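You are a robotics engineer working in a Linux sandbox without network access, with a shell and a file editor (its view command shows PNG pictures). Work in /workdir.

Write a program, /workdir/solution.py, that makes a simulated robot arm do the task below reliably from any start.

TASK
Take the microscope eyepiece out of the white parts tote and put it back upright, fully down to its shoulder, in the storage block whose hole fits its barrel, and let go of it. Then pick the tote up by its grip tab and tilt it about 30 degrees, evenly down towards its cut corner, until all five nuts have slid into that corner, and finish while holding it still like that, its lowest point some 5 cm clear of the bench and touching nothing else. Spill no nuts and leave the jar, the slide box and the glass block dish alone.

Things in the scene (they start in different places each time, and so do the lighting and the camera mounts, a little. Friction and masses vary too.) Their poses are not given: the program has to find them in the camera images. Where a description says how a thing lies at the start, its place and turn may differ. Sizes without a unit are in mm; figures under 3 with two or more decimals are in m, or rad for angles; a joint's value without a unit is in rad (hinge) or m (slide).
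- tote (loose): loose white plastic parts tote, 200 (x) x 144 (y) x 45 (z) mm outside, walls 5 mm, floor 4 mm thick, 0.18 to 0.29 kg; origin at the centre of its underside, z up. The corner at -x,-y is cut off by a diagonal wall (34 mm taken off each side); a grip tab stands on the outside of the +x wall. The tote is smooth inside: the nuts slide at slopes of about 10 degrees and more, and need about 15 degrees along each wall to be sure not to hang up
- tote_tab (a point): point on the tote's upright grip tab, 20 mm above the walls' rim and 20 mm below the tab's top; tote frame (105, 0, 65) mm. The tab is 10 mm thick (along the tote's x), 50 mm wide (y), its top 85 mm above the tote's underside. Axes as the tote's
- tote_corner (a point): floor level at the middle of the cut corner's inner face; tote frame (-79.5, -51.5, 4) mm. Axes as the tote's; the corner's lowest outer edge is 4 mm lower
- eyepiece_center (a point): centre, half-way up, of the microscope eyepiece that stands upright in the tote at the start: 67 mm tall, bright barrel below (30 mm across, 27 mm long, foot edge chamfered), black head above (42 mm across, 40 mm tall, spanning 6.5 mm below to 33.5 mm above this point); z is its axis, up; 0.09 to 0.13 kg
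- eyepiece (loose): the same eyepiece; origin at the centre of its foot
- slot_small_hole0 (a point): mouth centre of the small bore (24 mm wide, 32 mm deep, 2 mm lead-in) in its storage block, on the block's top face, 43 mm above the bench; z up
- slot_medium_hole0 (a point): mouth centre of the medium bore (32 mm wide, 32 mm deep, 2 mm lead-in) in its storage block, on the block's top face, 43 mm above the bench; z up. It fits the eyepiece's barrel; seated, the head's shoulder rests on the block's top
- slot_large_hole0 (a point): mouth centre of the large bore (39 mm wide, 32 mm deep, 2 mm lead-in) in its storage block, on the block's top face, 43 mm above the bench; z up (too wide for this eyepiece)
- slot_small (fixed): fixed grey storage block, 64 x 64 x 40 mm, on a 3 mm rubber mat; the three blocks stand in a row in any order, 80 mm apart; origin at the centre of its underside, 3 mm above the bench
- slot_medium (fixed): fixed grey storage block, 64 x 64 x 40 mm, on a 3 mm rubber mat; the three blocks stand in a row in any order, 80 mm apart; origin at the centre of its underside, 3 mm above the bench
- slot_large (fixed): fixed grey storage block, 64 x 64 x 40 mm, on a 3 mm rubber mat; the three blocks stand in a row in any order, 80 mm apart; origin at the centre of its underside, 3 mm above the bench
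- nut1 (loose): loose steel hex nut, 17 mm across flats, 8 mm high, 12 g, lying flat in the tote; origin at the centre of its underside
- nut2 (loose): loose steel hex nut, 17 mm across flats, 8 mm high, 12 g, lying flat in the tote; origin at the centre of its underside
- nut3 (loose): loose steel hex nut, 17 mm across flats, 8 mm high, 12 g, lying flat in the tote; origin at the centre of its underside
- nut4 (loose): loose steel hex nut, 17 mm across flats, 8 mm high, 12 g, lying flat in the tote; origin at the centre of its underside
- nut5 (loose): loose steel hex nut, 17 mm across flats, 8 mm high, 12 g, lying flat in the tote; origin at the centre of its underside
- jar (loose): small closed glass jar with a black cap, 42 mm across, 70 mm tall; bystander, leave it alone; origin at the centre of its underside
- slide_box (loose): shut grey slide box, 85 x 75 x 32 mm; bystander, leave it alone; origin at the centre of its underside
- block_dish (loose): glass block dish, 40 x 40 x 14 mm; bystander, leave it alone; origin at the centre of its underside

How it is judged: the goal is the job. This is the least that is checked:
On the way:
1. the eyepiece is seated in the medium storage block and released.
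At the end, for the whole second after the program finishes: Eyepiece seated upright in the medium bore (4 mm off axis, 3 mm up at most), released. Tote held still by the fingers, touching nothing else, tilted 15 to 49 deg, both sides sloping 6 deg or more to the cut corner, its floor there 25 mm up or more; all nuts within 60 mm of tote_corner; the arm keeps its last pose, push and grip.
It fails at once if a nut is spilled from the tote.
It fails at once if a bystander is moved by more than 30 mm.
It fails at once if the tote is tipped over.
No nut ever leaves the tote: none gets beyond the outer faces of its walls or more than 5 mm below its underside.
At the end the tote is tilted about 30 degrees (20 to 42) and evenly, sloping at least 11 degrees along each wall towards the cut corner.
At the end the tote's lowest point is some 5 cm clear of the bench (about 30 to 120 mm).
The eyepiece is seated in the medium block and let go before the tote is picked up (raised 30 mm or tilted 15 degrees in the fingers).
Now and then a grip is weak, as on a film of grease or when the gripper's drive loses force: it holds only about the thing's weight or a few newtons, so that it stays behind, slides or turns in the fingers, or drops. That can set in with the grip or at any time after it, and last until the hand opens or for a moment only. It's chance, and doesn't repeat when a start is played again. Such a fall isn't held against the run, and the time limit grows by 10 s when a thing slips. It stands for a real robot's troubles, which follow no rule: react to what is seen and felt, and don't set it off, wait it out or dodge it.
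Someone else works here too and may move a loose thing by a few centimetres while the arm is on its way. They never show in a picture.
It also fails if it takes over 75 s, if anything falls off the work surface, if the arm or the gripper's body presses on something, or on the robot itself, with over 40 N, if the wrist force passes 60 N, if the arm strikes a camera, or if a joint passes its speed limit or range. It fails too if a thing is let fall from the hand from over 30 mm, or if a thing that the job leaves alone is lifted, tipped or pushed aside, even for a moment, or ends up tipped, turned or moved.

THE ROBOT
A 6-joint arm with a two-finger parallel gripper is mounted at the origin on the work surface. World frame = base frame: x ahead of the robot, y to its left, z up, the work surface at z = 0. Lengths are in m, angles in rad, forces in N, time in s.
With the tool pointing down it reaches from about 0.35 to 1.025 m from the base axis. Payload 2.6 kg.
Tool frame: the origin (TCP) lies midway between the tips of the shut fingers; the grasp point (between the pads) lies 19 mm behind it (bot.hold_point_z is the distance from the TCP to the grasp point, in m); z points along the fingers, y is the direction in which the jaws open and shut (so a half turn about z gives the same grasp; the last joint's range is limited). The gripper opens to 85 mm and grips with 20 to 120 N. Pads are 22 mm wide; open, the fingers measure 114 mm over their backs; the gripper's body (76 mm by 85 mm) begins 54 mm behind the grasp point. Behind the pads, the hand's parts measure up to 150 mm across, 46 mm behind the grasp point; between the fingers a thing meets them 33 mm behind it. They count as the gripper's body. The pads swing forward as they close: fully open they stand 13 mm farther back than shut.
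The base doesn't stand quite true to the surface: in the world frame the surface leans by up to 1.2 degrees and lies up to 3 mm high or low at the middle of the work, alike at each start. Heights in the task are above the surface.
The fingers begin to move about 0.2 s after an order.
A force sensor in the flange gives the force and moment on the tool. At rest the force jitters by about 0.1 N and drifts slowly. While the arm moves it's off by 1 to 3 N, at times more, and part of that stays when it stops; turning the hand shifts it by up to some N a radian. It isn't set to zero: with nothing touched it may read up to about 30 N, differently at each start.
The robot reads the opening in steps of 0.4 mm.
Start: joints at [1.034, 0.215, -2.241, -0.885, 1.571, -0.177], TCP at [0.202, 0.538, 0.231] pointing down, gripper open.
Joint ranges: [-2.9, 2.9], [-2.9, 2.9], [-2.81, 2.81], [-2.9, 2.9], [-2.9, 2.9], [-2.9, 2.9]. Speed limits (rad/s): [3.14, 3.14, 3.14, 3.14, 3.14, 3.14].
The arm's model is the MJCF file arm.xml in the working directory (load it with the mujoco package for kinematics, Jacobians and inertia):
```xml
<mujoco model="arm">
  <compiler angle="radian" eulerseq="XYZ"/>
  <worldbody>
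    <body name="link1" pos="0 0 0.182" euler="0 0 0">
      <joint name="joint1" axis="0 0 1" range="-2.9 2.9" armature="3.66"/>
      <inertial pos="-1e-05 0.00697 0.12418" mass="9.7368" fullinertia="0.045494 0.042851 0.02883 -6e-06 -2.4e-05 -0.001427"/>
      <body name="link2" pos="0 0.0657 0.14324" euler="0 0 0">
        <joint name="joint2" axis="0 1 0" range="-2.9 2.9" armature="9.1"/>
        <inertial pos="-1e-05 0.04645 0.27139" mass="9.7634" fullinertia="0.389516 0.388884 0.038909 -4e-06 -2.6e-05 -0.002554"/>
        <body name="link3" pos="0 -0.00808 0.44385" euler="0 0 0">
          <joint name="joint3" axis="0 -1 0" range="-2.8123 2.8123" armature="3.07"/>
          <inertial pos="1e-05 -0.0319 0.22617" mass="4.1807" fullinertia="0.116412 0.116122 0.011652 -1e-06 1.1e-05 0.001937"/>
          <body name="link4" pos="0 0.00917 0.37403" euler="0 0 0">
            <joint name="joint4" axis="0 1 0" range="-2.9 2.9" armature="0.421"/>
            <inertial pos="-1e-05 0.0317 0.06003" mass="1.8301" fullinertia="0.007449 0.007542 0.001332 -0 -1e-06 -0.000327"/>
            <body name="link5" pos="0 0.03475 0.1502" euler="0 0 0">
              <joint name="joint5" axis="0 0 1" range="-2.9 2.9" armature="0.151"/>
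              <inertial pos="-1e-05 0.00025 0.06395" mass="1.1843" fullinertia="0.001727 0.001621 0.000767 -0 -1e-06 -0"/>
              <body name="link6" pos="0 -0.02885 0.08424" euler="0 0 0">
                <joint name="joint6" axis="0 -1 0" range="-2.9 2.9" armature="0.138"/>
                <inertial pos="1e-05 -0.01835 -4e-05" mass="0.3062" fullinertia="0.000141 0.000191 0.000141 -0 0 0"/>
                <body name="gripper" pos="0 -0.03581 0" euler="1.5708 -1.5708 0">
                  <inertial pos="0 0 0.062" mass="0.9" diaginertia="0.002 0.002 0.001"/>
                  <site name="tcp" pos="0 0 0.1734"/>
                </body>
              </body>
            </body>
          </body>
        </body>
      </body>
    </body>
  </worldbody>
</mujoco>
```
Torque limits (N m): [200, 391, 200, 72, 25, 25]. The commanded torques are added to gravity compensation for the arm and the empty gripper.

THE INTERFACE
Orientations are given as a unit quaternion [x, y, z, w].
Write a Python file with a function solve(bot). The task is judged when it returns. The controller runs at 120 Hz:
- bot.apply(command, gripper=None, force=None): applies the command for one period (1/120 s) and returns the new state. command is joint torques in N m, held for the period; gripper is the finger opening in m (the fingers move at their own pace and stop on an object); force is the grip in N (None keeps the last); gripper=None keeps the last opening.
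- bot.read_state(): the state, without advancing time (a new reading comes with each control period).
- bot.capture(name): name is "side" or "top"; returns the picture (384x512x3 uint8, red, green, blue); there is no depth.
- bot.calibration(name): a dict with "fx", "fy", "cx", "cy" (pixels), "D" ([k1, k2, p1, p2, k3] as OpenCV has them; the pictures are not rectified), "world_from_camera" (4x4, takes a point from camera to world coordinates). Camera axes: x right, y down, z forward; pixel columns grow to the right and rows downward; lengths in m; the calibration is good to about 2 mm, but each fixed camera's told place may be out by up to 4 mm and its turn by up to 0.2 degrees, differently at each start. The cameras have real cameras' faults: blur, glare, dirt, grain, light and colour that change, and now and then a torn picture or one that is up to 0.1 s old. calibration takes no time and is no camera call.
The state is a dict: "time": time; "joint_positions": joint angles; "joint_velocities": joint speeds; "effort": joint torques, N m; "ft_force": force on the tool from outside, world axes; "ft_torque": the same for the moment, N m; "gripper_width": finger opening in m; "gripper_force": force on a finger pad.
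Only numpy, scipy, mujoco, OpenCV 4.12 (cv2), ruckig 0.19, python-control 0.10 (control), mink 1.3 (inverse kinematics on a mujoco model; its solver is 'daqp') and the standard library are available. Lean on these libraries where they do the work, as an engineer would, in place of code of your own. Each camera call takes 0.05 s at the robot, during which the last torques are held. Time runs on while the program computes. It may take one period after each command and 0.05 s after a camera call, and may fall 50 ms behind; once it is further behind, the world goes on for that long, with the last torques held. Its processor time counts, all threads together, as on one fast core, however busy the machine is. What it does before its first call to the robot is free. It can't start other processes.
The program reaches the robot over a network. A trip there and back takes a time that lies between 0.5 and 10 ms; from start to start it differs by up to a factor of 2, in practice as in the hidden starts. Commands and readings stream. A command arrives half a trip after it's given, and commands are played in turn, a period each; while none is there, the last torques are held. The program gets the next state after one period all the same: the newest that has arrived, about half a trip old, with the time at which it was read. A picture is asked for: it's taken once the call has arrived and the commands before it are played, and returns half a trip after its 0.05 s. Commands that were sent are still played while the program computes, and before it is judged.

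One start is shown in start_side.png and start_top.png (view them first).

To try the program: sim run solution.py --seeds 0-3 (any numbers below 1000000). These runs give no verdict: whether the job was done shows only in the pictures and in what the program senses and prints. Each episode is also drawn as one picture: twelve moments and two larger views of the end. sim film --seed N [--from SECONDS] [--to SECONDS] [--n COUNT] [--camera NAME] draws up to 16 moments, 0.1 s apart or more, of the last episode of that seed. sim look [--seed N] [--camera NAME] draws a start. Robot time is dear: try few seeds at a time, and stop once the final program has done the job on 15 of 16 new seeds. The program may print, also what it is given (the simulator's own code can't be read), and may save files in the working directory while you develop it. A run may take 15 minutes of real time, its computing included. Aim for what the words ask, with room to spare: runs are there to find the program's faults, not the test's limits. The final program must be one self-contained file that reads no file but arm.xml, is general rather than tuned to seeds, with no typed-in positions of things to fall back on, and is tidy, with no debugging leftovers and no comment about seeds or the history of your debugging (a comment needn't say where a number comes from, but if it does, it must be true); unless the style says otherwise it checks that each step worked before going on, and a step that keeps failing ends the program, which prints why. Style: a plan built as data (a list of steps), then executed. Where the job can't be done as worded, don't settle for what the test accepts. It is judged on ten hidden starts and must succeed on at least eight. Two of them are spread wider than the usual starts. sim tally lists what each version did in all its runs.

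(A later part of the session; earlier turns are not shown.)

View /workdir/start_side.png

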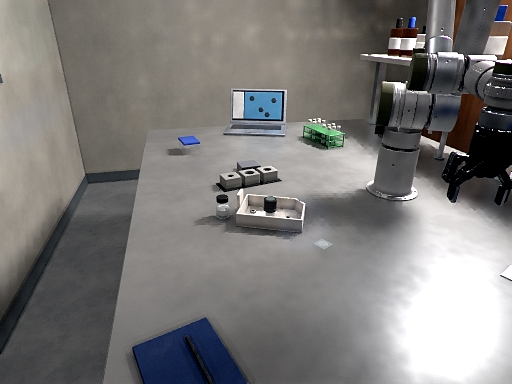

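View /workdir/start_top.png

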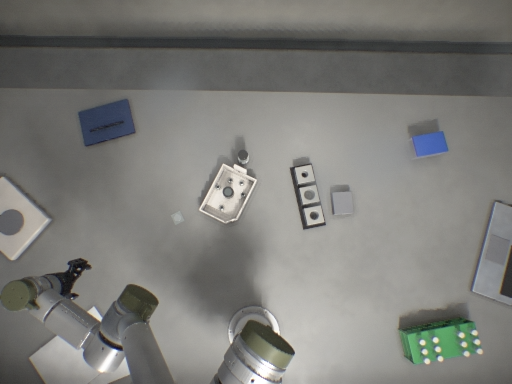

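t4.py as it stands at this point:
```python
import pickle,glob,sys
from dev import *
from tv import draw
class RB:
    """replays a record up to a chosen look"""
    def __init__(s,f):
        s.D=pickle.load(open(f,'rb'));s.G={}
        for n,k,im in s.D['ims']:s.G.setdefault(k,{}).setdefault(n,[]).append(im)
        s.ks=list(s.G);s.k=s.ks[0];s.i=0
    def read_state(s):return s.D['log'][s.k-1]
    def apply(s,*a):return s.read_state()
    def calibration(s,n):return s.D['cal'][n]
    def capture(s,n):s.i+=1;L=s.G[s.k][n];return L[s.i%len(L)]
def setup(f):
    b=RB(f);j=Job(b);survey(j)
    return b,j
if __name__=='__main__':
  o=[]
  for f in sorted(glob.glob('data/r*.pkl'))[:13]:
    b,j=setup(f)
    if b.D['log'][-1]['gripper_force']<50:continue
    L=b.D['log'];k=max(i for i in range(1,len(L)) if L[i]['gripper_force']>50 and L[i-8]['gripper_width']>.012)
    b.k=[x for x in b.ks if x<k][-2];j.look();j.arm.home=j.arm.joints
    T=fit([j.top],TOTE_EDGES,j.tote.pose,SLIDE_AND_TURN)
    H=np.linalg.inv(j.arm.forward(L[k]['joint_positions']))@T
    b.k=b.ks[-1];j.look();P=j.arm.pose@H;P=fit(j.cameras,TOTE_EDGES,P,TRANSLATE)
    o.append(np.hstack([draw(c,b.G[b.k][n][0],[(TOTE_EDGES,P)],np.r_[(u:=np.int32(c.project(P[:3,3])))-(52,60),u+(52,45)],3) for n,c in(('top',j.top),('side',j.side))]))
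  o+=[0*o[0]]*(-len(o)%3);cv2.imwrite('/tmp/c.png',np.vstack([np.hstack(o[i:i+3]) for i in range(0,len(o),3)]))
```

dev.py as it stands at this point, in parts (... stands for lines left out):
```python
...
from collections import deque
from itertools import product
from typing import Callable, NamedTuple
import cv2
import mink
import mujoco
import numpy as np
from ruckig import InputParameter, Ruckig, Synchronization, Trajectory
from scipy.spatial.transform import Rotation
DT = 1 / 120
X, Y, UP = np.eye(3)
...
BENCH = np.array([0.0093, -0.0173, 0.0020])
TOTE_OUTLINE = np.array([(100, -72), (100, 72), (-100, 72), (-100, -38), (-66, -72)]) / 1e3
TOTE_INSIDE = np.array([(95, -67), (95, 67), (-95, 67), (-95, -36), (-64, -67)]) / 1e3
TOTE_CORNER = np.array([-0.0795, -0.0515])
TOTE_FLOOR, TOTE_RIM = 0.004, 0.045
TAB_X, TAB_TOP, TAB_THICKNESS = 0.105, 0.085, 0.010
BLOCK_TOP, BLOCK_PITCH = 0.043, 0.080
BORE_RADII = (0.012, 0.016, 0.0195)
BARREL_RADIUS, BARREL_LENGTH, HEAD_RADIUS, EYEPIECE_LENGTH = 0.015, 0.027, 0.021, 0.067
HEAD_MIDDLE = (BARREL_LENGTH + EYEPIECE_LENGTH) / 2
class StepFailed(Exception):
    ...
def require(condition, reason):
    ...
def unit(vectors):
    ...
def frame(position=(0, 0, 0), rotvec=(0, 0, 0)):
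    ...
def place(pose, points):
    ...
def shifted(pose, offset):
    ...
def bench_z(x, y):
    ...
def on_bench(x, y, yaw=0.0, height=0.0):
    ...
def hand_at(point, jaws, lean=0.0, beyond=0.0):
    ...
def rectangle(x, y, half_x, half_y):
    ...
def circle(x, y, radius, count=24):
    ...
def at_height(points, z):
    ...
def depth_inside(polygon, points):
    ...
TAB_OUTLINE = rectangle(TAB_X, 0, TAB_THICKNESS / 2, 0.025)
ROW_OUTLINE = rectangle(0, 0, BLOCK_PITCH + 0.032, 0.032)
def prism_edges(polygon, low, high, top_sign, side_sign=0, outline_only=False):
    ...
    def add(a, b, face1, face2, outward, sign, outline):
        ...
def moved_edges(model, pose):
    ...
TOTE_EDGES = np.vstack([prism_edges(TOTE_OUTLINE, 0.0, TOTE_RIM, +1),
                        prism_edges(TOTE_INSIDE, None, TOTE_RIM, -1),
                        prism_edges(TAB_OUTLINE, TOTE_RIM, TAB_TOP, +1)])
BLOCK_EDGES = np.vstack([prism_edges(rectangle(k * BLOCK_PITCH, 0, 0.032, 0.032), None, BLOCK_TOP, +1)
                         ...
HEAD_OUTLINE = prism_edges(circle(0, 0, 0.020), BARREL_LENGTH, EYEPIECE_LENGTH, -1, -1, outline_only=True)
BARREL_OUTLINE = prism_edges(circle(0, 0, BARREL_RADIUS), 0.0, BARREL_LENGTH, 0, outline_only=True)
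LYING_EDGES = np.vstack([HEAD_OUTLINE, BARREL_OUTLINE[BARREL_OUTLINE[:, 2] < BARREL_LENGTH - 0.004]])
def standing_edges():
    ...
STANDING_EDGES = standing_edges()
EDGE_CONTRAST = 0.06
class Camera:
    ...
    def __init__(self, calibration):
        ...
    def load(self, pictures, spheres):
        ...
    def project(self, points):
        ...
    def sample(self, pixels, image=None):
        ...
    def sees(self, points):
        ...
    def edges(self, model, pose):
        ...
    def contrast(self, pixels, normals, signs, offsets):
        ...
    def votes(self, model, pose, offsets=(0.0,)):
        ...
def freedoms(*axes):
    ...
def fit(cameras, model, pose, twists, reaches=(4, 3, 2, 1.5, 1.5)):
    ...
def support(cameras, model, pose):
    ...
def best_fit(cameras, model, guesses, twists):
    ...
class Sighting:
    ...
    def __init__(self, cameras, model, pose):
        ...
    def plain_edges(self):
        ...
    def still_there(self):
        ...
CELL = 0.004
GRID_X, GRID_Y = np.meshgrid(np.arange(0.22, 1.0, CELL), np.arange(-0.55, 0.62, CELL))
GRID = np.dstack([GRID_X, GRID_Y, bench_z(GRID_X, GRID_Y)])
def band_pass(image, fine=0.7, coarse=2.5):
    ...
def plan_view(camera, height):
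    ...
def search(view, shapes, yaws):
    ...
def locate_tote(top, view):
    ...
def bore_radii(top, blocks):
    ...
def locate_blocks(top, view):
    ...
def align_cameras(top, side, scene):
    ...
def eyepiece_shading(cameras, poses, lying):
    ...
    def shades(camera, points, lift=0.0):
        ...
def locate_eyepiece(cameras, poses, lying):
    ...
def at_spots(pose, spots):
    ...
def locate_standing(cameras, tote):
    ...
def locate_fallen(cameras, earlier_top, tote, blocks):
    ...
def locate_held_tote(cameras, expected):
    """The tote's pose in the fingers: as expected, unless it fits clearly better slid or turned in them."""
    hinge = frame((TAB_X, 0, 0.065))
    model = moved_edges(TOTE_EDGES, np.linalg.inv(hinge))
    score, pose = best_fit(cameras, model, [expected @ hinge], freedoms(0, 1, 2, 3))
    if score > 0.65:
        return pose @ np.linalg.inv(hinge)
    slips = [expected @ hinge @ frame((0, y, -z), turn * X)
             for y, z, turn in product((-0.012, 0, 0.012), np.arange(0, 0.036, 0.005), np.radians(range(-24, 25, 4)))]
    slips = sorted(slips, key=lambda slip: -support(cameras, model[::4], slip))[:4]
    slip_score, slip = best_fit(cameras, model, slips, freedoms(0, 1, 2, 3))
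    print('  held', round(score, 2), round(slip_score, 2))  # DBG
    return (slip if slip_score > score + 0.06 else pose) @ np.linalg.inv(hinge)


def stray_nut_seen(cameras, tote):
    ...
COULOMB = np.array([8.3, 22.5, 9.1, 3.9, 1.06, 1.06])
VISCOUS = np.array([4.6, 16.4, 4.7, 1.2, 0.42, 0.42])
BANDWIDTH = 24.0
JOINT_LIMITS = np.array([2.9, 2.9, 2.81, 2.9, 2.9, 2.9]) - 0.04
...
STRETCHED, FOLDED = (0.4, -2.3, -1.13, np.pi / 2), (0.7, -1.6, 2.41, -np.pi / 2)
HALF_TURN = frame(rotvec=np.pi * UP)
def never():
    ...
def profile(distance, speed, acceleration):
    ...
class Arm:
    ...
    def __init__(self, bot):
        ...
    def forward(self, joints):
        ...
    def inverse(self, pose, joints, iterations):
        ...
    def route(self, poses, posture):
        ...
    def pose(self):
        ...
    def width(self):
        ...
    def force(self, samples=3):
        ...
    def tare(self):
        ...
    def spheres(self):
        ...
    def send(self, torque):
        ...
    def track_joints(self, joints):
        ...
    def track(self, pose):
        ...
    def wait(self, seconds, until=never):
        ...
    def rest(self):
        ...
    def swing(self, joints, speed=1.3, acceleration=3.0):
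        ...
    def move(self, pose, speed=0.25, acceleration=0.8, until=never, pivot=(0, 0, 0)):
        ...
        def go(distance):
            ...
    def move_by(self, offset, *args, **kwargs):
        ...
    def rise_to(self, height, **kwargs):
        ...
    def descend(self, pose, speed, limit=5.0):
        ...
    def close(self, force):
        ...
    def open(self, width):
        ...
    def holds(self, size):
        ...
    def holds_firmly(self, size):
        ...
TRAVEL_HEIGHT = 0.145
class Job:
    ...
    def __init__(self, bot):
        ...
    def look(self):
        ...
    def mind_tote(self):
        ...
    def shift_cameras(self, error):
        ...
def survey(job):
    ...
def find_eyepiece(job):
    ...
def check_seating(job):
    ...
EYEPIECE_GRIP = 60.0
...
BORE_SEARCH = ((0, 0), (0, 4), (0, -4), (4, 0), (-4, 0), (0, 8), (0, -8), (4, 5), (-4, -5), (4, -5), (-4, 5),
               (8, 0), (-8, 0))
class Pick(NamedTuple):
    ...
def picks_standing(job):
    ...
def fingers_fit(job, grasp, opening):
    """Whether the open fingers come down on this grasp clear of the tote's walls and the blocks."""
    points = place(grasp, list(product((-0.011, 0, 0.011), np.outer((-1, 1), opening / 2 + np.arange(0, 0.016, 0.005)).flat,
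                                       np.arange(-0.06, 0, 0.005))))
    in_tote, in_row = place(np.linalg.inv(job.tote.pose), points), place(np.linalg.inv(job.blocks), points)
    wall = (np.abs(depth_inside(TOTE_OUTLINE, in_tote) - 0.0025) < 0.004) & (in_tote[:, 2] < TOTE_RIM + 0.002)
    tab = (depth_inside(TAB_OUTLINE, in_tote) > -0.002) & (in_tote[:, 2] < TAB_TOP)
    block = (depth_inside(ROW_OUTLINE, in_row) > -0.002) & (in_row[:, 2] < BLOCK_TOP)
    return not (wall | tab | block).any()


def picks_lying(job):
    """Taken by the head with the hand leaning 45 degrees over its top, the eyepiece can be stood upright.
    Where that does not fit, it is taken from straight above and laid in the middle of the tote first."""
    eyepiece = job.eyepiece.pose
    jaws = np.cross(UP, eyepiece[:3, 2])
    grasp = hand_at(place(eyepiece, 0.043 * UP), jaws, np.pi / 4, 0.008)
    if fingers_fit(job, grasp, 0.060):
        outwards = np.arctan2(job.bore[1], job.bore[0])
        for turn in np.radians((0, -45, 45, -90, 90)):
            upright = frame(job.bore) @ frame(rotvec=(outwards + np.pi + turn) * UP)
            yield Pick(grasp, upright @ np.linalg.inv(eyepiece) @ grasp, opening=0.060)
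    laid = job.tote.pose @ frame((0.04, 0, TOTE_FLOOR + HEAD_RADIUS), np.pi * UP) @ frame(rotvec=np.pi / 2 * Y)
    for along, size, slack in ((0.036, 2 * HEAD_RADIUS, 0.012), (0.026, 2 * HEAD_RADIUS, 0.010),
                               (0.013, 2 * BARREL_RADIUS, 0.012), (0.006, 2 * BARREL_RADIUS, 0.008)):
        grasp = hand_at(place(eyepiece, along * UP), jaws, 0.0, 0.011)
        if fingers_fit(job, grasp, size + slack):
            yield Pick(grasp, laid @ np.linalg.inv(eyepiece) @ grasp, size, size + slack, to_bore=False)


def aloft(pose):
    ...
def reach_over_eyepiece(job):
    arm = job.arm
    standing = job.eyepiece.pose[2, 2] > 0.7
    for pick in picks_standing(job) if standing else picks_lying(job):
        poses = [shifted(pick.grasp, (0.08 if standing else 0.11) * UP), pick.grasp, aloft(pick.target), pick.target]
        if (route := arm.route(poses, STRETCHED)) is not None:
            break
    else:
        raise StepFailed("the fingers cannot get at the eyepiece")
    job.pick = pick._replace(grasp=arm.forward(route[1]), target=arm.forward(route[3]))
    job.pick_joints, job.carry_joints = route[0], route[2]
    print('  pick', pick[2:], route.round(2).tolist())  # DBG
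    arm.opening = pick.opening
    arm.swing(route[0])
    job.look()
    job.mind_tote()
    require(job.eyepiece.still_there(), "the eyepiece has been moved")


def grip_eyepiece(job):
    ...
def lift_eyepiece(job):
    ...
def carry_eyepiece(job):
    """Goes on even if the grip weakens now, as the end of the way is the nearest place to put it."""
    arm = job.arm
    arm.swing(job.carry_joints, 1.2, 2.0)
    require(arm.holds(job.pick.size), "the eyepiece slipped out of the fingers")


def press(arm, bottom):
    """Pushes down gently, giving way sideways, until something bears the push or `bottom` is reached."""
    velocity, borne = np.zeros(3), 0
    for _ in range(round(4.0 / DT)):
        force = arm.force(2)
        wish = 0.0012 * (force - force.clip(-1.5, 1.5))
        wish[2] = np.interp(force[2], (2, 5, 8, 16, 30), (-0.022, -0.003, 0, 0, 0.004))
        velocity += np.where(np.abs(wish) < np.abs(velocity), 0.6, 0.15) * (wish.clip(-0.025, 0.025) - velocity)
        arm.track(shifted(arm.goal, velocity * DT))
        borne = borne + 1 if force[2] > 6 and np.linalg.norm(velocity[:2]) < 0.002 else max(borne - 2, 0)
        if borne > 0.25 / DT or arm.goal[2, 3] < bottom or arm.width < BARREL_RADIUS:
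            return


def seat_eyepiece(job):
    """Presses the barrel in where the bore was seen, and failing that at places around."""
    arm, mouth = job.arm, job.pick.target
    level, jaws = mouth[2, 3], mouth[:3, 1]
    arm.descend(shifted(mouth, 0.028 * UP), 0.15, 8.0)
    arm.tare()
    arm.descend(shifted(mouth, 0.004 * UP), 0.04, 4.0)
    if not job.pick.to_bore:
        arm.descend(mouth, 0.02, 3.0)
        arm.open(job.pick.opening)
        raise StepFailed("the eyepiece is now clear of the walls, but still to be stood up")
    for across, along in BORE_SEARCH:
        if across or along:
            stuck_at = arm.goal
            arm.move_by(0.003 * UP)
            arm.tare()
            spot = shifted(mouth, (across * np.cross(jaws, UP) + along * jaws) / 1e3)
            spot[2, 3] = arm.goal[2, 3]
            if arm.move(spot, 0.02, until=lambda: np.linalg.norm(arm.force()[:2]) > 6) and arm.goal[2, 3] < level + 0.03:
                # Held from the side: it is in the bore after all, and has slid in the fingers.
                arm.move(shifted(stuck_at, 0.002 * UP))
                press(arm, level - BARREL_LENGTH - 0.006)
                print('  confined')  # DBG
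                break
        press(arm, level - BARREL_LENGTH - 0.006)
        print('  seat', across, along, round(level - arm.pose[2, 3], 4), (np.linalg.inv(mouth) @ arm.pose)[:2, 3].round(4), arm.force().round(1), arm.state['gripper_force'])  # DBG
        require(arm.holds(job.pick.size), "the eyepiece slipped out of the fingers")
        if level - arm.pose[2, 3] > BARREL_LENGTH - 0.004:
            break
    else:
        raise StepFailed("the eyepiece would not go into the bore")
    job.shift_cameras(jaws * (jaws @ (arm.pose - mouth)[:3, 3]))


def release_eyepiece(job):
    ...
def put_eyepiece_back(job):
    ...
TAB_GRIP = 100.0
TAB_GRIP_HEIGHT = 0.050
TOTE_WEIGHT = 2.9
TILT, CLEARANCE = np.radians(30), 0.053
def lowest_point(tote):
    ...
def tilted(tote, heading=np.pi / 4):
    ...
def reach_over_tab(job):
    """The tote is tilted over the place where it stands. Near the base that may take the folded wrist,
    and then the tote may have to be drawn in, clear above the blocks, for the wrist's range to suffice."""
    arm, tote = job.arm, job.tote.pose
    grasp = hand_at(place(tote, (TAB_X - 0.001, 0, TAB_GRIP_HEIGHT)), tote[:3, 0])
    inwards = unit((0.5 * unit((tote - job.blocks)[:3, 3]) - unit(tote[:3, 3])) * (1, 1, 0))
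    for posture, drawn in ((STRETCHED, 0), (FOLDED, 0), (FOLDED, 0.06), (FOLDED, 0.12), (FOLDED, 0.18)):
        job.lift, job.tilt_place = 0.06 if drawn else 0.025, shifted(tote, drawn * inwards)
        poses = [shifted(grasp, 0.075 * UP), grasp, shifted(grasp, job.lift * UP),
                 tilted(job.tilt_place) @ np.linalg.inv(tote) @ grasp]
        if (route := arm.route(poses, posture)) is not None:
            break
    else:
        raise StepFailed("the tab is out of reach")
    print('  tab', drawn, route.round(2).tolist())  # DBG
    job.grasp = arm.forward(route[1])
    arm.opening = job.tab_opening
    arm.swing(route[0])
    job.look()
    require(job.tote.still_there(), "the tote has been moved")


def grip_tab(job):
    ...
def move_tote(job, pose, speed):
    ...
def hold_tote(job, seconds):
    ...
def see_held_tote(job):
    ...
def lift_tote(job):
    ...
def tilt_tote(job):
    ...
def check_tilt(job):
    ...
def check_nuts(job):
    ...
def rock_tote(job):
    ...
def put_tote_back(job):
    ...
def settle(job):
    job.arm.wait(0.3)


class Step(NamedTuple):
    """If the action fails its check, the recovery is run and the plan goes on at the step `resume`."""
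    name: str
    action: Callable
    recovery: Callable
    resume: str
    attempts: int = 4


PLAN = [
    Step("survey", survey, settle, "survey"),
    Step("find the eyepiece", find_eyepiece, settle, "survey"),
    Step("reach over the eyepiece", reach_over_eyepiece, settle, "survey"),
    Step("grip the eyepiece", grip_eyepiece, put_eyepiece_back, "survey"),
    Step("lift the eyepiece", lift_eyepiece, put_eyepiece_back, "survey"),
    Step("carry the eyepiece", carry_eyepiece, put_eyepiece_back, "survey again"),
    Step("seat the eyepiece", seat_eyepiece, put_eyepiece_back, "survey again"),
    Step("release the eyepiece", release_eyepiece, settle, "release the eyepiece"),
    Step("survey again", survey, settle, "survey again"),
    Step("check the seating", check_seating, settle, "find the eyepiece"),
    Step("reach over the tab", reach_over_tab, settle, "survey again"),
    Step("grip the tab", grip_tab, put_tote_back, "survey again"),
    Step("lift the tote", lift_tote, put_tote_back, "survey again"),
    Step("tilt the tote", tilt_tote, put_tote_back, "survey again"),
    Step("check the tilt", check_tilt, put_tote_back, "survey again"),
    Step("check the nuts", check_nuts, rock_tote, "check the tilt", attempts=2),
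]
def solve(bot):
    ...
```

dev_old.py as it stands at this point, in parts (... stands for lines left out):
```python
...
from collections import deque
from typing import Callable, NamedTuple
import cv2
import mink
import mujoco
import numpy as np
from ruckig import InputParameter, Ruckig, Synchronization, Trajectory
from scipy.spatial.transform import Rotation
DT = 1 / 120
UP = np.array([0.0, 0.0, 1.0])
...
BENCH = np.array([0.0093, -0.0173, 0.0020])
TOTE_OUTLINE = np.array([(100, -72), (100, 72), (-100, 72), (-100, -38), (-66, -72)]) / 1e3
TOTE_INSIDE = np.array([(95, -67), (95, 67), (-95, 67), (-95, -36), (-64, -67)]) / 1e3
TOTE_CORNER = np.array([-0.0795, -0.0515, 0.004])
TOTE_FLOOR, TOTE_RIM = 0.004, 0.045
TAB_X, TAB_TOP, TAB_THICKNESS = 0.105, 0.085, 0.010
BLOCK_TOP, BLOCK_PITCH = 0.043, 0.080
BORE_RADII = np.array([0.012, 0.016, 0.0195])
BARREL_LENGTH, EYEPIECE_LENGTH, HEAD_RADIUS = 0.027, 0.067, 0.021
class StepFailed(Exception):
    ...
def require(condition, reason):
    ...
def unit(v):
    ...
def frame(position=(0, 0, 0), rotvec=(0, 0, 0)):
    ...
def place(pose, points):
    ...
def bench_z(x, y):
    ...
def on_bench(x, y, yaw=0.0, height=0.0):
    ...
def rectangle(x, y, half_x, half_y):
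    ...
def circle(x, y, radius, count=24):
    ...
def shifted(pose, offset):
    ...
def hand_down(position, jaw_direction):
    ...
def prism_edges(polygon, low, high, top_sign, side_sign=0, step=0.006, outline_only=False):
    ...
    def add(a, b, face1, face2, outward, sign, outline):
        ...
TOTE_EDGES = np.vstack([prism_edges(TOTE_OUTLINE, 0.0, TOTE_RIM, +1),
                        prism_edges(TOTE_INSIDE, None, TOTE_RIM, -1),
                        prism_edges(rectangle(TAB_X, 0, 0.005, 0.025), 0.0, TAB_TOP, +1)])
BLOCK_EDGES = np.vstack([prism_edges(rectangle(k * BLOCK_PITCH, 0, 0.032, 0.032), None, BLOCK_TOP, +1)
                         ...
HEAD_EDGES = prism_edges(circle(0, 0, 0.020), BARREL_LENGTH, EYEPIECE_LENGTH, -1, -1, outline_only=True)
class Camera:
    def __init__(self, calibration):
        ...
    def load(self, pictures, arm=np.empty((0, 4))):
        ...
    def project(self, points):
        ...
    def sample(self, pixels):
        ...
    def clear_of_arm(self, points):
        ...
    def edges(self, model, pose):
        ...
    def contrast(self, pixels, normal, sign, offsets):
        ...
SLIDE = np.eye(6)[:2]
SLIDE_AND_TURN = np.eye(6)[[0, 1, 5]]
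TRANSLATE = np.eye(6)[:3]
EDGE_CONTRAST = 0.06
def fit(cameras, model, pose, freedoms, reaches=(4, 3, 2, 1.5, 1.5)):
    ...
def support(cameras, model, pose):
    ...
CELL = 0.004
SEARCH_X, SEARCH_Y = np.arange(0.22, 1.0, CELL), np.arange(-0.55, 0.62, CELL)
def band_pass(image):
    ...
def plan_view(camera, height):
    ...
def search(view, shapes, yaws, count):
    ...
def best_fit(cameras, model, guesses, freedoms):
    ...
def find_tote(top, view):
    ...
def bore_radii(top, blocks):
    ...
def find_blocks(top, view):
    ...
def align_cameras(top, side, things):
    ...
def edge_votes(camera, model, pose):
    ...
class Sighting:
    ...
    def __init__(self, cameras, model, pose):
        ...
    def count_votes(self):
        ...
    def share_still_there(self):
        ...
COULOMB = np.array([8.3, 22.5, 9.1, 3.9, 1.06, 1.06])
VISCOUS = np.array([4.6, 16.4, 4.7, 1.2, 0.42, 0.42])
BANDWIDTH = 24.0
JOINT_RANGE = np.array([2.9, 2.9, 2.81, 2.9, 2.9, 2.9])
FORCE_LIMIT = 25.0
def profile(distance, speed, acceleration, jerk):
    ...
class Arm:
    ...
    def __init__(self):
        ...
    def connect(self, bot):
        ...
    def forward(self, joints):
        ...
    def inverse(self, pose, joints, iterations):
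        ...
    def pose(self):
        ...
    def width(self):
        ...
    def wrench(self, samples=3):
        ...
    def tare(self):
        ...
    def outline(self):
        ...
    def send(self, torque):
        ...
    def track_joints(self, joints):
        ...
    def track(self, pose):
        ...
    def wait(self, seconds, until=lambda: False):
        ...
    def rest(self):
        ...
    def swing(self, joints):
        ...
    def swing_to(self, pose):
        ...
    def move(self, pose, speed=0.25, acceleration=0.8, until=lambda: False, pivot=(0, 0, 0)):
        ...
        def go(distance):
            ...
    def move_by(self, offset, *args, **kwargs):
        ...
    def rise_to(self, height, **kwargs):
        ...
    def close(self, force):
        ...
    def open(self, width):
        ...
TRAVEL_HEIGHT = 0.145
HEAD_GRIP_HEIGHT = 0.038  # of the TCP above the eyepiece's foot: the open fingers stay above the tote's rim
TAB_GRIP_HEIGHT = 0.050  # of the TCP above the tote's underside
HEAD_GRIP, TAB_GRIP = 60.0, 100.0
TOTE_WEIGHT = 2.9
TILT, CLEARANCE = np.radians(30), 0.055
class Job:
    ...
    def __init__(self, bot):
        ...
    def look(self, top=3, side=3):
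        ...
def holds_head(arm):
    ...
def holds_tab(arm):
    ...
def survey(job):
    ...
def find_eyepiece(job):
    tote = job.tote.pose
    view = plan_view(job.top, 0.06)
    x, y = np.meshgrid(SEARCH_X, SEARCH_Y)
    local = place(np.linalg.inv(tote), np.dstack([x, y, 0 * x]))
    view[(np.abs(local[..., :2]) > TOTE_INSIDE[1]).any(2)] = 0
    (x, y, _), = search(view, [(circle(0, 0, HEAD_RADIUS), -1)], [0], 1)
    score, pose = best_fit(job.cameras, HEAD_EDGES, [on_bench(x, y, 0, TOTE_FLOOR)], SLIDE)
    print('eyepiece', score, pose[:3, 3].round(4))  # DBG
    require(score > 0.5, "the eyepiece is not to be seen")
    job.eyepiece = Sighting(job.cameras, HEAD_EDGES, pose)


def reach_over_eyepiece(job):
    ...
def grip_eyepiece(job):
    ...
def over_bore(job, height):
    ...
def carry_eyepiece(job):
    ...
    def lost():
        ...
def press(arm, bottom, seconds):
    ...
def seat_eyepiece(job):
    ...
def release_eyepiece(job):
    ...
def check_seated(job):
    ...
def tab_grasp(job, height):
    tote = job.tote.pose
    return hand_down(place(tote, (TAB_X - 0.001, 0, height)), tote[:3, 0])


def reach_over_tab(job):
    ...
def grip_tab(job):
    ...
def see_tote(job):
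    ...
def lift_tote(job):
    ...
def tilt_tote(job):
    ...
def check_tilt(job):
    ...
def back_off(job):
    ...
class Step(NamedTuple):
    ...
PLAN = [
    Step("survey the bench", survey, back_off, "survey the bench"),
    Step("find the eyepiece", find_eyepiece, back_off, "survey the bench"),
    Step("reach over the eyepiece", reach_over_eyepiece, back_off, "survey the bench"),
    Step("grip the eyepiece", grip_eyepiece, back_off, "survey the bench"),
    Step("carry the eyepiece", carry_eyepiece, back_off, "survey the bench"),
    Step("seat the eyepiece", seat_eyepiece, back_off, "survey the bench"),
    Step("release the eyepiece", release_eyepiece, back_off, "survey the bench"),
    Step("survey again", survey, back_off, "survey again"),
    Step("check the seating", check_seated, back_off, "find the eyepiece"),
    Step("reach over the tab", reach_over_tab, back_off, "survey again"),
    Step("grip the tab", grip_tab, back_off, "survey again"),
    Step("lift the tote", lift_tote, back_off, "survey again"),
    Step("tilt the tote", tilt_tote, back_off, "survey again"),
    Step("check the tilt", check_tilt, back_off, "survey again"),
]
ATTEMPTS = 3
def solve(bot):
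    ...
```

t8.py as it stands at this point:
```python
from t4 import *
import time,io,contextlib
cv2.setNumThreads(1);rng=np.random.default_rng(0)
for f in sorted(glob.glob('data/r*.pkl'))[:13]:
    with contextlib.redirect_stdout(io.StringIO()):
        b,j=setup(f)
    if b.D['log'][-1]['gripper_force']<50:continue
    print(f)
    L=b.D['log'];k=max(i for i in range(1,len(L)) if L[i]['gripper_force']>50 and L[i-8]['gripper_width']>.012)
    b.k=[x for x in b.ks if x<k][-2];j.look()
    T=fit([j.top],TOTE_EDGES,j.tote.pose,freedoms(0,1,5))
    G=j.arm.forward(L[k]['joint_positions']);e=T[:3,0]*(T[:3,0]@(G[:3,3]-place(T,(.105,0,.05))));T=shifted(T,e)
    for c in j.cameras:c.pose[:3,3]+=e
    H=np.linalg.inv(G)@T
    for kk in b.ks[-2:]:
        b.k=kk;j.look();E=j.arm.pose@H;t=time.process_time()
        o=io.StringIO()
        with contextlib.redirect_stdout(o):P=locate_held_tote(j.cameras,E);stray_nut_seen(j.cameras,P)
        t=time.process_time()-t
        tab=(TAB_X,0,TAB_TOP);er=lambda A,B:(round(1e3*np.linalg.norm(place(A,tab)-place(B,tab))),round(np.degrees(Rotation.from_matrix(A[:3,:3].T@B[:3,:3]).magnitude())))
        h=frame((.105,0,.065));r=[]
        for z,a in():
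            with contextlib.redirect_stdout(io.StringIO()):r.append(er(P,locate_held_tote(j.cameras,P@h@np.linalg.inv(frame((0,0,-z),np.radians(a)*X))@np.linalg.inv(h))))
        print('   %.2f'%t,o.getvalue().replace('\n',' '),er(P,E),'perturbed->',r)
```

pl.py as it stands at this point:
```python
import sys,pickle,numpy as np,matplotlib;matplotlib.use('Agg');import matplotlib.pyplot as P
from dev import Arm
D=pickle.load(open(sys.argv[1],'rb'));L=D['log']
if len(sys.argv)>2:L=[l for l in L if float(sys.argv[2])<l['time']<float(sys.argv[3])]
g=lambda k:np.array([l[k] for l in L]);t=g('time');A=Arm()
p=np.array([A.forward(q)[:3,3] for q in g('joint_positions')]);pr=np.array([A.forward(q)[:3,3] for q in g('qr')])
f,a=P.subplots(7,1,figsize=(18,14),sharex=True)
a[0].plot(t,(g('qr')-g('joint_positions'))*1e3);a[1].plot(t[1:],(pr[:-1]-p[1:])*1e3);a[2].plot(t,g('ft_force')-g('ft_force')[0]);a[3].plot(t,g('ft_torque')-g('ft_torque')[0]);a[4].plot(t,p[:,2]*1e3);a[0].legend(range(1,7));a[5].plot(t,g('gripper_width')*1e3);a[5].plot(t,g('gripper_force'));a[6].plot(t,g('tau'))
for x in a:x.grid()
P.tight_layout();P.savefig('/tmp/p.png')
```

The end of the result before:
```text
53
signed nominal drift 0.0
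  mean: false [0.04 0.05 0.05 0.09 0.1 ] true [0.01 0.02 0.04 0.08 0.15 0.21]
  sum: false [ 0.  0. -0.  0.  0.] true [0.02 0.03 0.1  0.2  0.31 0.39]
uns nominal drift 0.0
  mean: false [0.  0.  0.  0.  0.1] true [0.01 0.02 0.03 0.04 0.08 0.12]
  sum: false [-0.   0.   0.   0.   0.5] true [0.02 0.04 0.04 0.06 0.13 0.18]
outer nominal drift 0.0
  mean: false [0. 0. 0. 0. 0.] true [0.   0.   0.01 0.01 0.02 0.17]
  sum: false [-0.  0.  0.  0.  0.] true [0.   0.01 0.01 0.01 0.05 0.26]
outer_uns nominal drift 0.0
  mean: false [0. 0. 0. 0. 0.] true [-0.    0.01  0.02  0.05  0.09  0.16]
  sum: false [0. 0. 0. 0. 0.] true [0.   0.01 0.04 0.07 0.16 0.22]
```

```bash
cd /workdir; python - <<'E'
s=open('dev.py').read()
s=s.replace('''    return (slip if slip_score > score + 0.06 else pose) @ np.linalg.inv(hinge)
''','''    total, slip_total = (np.nansum([camera.votes(model, p) for camera in cameras]) for p in (pose, slip))
    return (slip if slip_score > score + 0.05 and slip_total > 1.15 * total else pose) @ np.linalg.inv(hinge)
''')
s=s.replace('''    laid = job.tote.pose @ frame((0.04, 0, TOTE_FLOOR + HEAD_RADIUS), np.pi * UP) @ frame(rotvec=np.pi / 2 * Y)
''','''    tote = job.tote.pose
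    away_from_base = tote if tote[:3, 0] @ tote[:3, 3] > 0 else tote @ HALF_TURN
    laid = away_from_base @ frame((-0.066, 0, TOTE_FLOOR + HEAD_RADIUS), np.pi / 2 * Y)
''')
a=s.index('    """Whether the open fingers come down');b=s.index("    in_tote, in_row =")
s=s[:a]+'''    """Whether the open hand comes down on this grasp clear of the tote's walls and tab and of the blocks."""
    backs = opening / 2 + np.arange(0, 0.016, 0.005)
    fingers = product((-0.011, 0, 0.011), np.r_[backs, -backs], np.arange(-0.06, 0, 0.005))
    body = product((-0.038, 0.038), np.linspace(-0.04, 0.04, 5), np.arange(-0.17, -0.07, 0.005))
    points = place(grasp, [*fingers, *body])
'''+s[b:]
s=s.replace('''    for pick in picks_standing(job) if standing else picks_lying(job):
''','''    for posture, pick in product((STRETCHED, FOLDED), picks_standing(job) if standing else picks_lying(job)):
''').replace("arm.route(poses, STRETCHED)","arm.route(poses, posture)")
s=s.replace('''    arm.descend(shifted(mouth, 0.028 * UP), 0.15, 8.0)
    arm.tare()
    arm.descend(shifted(mouth, 0.004 * UP), 0.04, 4.0)
    if not job.pick.to_bore:
        arm.descend(mouth, 0.02, 3.0)
        arm.open(job.pick.opening)
        raise StepFailed("the eyepiece is now clear of the walls, but still to be stood up")
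''','')
s=s.replace('''def press(arm, bottom):''','''def lower_eyepiece(job):
    """Lowers it to just above the bore, or lays it down if it was only to be got clear of the walls."""
    arm, pick = job.arm, job.pick
    arm.tare()
    arm.descend(shifted(pick.target, 0.028 * UP), 0.15, 8.0)
    arm.descend(shifted(pick.target, 0.004 * UP), 0.04)
    if not pick.to_bore:
        arm.descend(pick.target, 0.02, 3.0)
        arm.open(pick.opening)
    require(pick.to_bore, "the eyepiece now lies clear of the walls, but has yet to be stood up")


def press(arm, bottom):''')
s=s.replace('''    Step("seat the eyepiece"''','''    Step("lower the eyepiece", lower_eyepiece, settle, "survey"),
    Step("seat the eyepiece"''')
open('dev.py','w').write(s)
E
python pl.py data/r9985121640.pkl 29 43
```

View /tmp/p.png

```text
Traceback (most recent call last):
  File "/workdir/pl.py", line 5, in <module>
    g=lambda k:np.array([l[k] for l in L]);t=g('time');A=Arm()
                                                         ~~~^^
TypeError: Arm.__init__() missing 1 required positional argument: 'bot'
```

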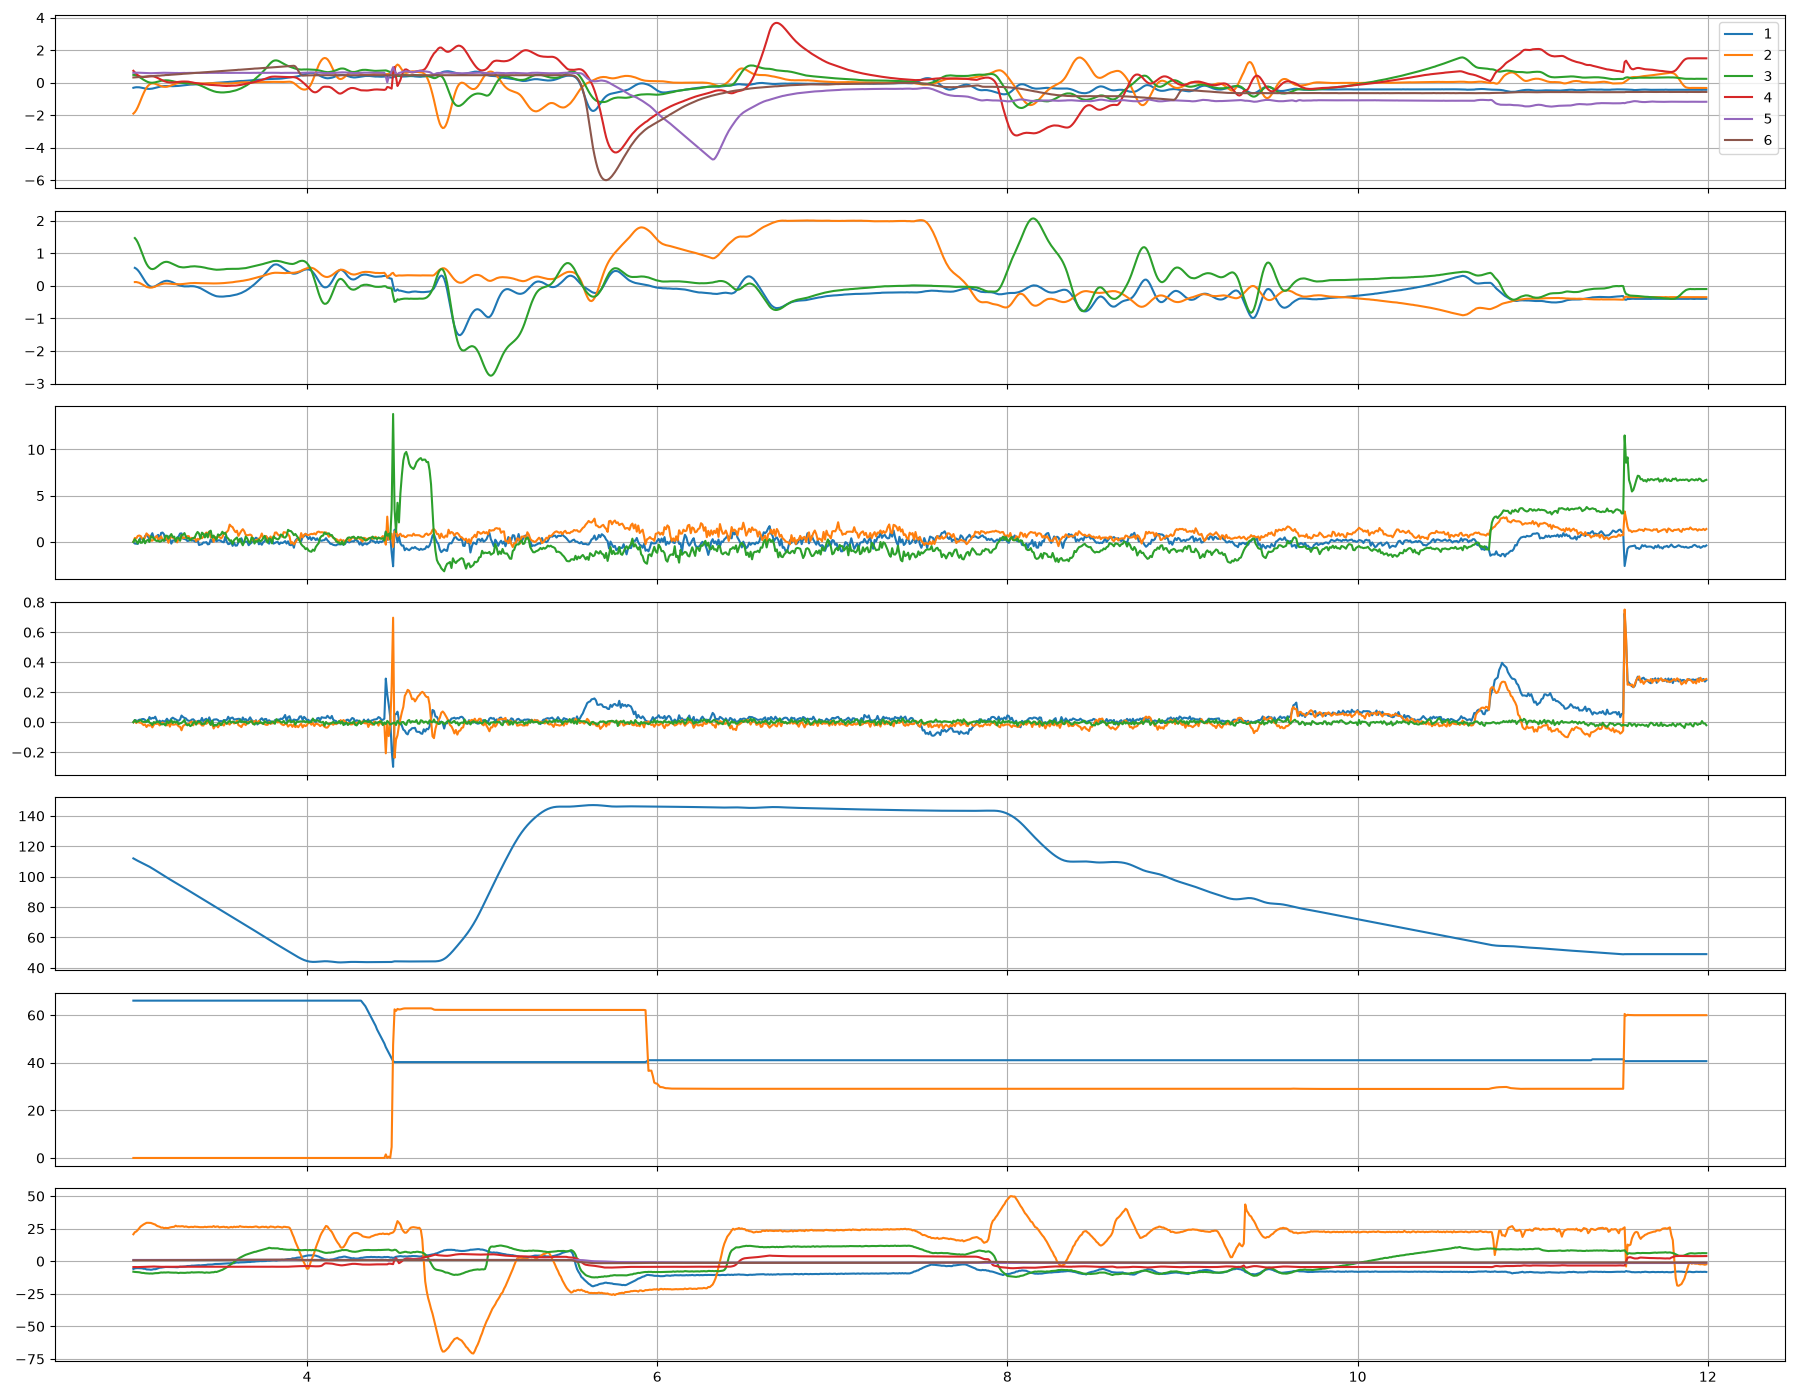

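```bash
cd /workdir; sed -i 's/from dev import Arm/from dev_old import Arm/' pl.py; python pl.py data/r9985121640.pkl 29 43; cat > ev.py <<'E'
import glob,pickle,numpy as np,os,sys
for f in sorted(glob.glob('data/r*.pkl'),key=os.path.getmtime)[-int(sys.argv[1]):]:
    L=pickle.load(open(f,'rb'))['log'];F=np.array([l['gripper_force'] for l in L]);W=np.array([l['gripper_width'] for l in L]);t=[l['time'] for l in L];g=[l['g'] for l in L]
    st=None
    for i in range(1,len(L)-12):
        if g[i]!=0:st=None
        elif st is None and F[i]>55:st=i
        elif st and st>0 and F[i]<.75*F[st+3] and i>st+5:
            print(f,'tab' if W[st+3]<.02 else 'eye','t',round(t[i],1),'after %.2f s'%(t[i]-t[st]),'force',F[i+10].round(),'w',W[i+10].round(4));st=-1
E
python ev.py 99
```

View /tmp/p.png

```text
data/r8214912194.pkl tab t 19.1 after 0.26 s force 14.0 w 0.0098
data/r8278079084.pkl eye t 6.0 after 1.45 s force 30.0 w 0.0411
data/r8327021254.pkl tab t 18.1 after 0.24 s force 15.0 w 0.0098
data/r9563376354.pkl eye t 7.1 after 2.48 s force 8.0 w 0.0418
data/r9561641394.pkl eye t 5.6 after 0.25 s force 16.0 w 0.0414
data/r9730200475.pkl eye t 6.0 after 0.25 s force 4.0 w 0.0418
data/r9730200475.pkl eye t 18.2 after 3.70 s force 9.0 w 0.0414
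data/r9828258057.pkl tab t 20.7 after 0.25 s force 10.0 w 0.0098
data/r9985121640.pkl eye t 18.2 after 0.25 s force 5.0 w 0.0418
data/r9985121640.pkl tab t 50.4 after 0.23 s force 11.0 w 0.0098
```

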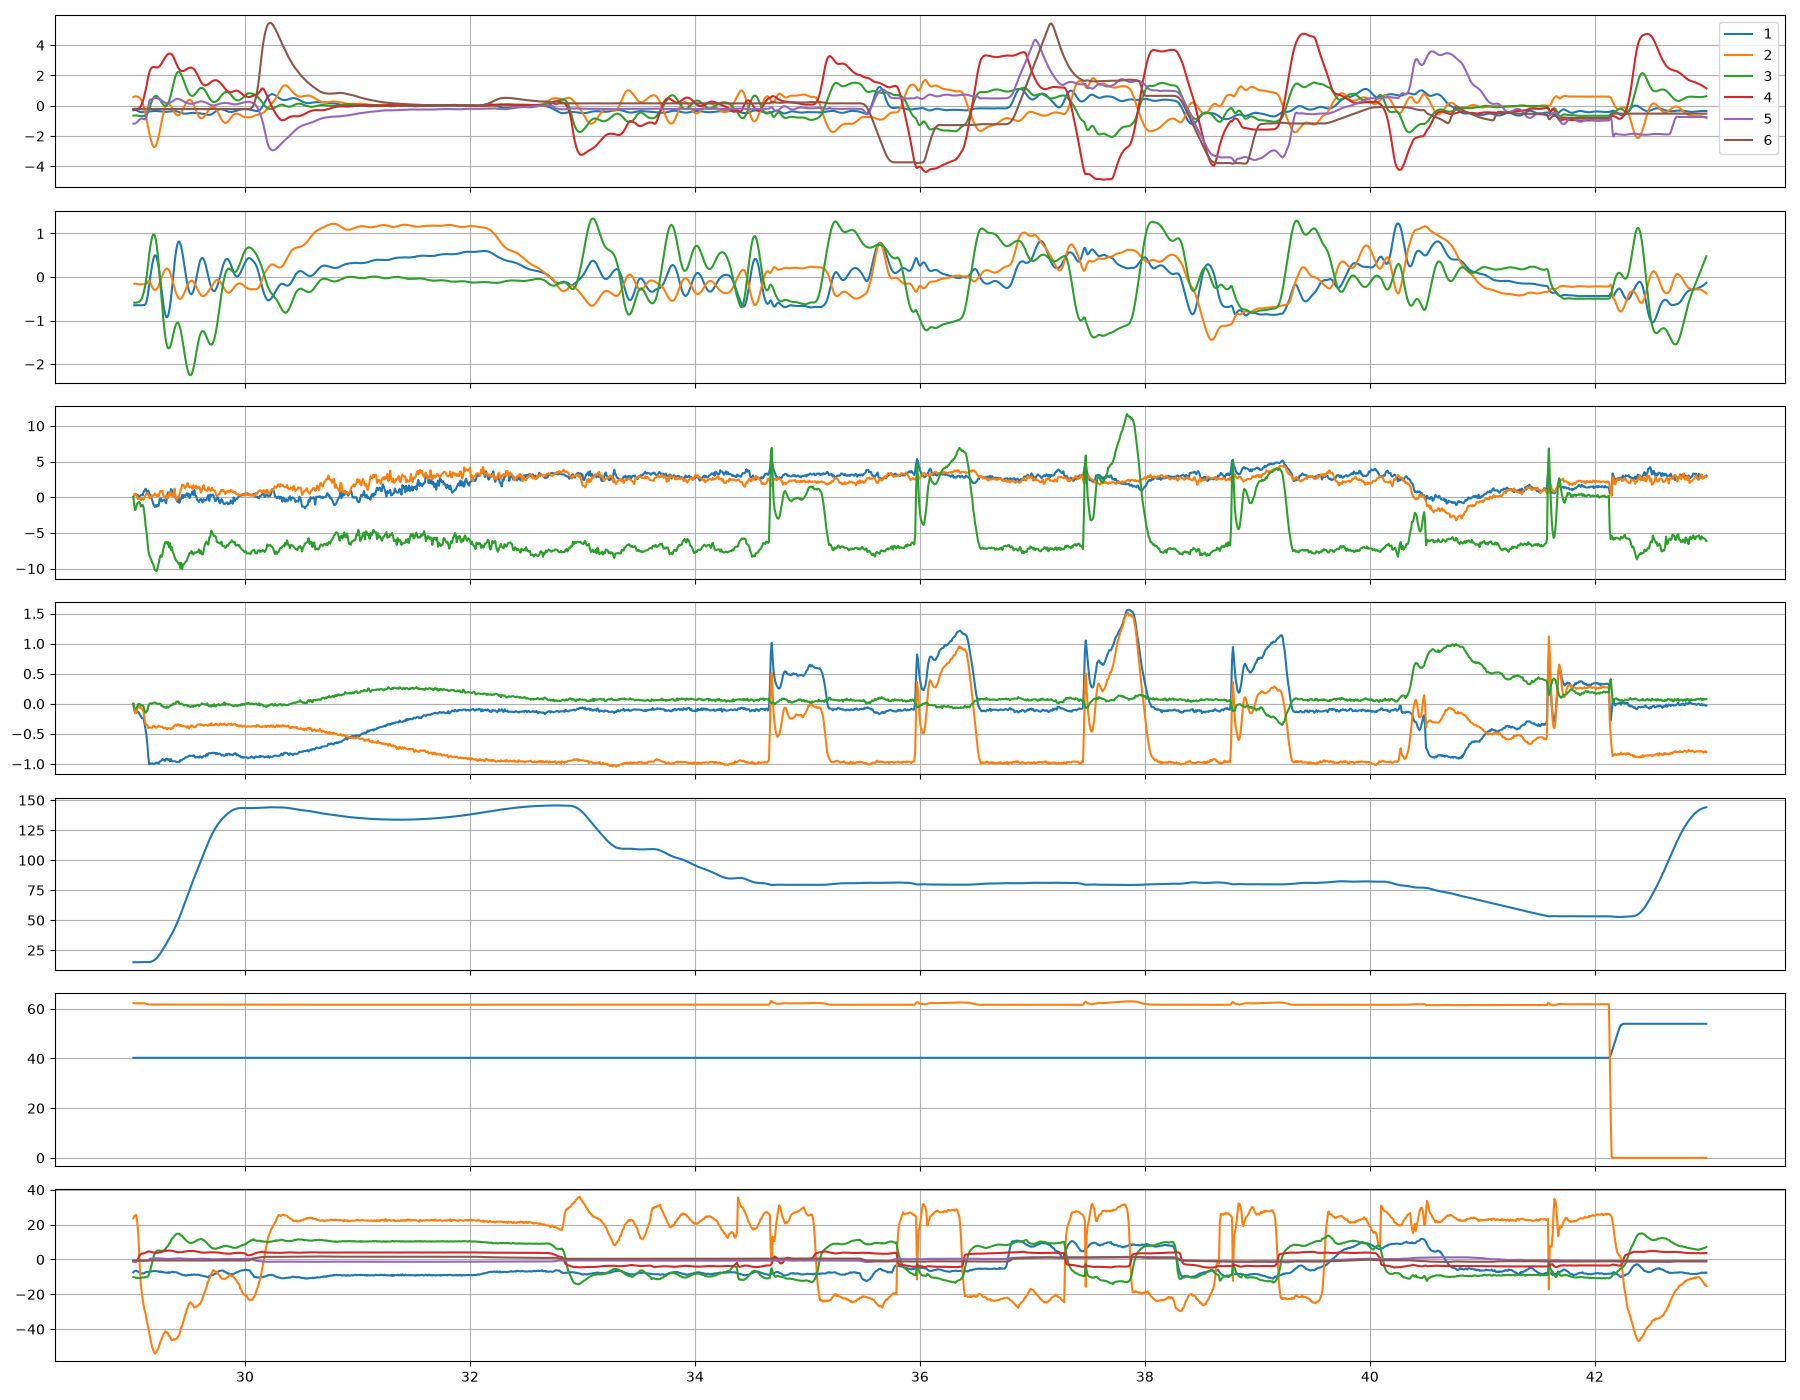

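```bash
cd /workdir; cat > t12.py <<'E'
from t4 import *
import io,contextlib,os,re
from multiprocessing import Pool
cv2.setNumThreads(1)
def share(S,off,yaw=0):
    P=S.pose;S.pose=shifted(P,off)@frame(rotvec=yaw*UP);o=io.StringIO()
    with contextlib.redirect_stdout(o):S.still_there()
    S.pose=P;return min(map(float,re.findall(r'[\d.]+',o.getvalue())))
def run(f):
    with contextlib.redirect_stdout(io.StringIO()):b,j=setup(f);find_eyepiece(j)
    T=j.tote.pose;fl=best_fit([j.top],TOTE_EDGES,[T@HALF_TURN],freedoms(0,1,5));m=support([j.top],TOTE_EDGES,T)-fl[0]
    m2=support(j.cameras,TOTE_EDGES,T)-support(j.cameras,TOTE_EDGES,fl[1])
    if 'top' not in b.G[b.ks[1]]:return m,m2,None
    A=[d*np.array([np.cos(a),np.sin(a),0]) for d in(.015,.03) for a in np.radians(range(0,360,45))]
    b.k=b.ks[1];j.look();j.mind_tote();e=share(j.eyepiece,0*UP),max(share(j.eyepiece,a) for a in A)
    hov=[k for k in b.ks if abs(b.D['log'][k-1]['gripper_width']-.023)<.002 and abs(b.D['log'][k-1]['joint_positions'][0]-1.03)>.05]
    if not hov:return m,m2,None
    b.k=b.ks[b.ks.index(hov[0])-1];j.arm.rest();j.arm.home=j.arm.joints
    with contextlib.redirect_stdout(io.StringIO()):survey(j)
    b.k=hov[0];j.look();return m,m2,e+(share(j.tote,0*UP),max(share(j.tote,T[:3,:3]@a) for a in A))
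if __name__=='__main__':
    with Pool(4) as P:R=P.map(run,sorted(glob.glob('data/r*.pkl')))
    print('flip margin top',np.sort([r[0] for r in R])[:6].round(2),'both',np.sort([r[1] for r in R])[:6].round(2))
    a=np.array([r[2] for r in R if r[2]]);print(len(a));print('eye still',np.sort(a[:,0])[:4],'moved',np.sort(a[:,1])[-6:]);print('tote still',np.sort(a[:,2])[:4],'moved',np.sort(a[:,3])[-6:])
E
OMP_NUM_THREADS=1 OPENBLAS_NUM_THREADS=1 python t12.py
```

```text
flip margin top [-0.58 -0.56 -0.53 -0.53 -0.53 -0.53] both [-0.55 -0.5  -0.5  -0.5  -0.47 -0.46]
14
eye still [0.96 0.97 0.99 0.99] moved [0.64 0.67 0.74 0.76 0.81 0.88]
tote still [0.86 0.87 0.88 0.91] moved [0.4  0.4  0.44 0.48 0.76 0.78]
```

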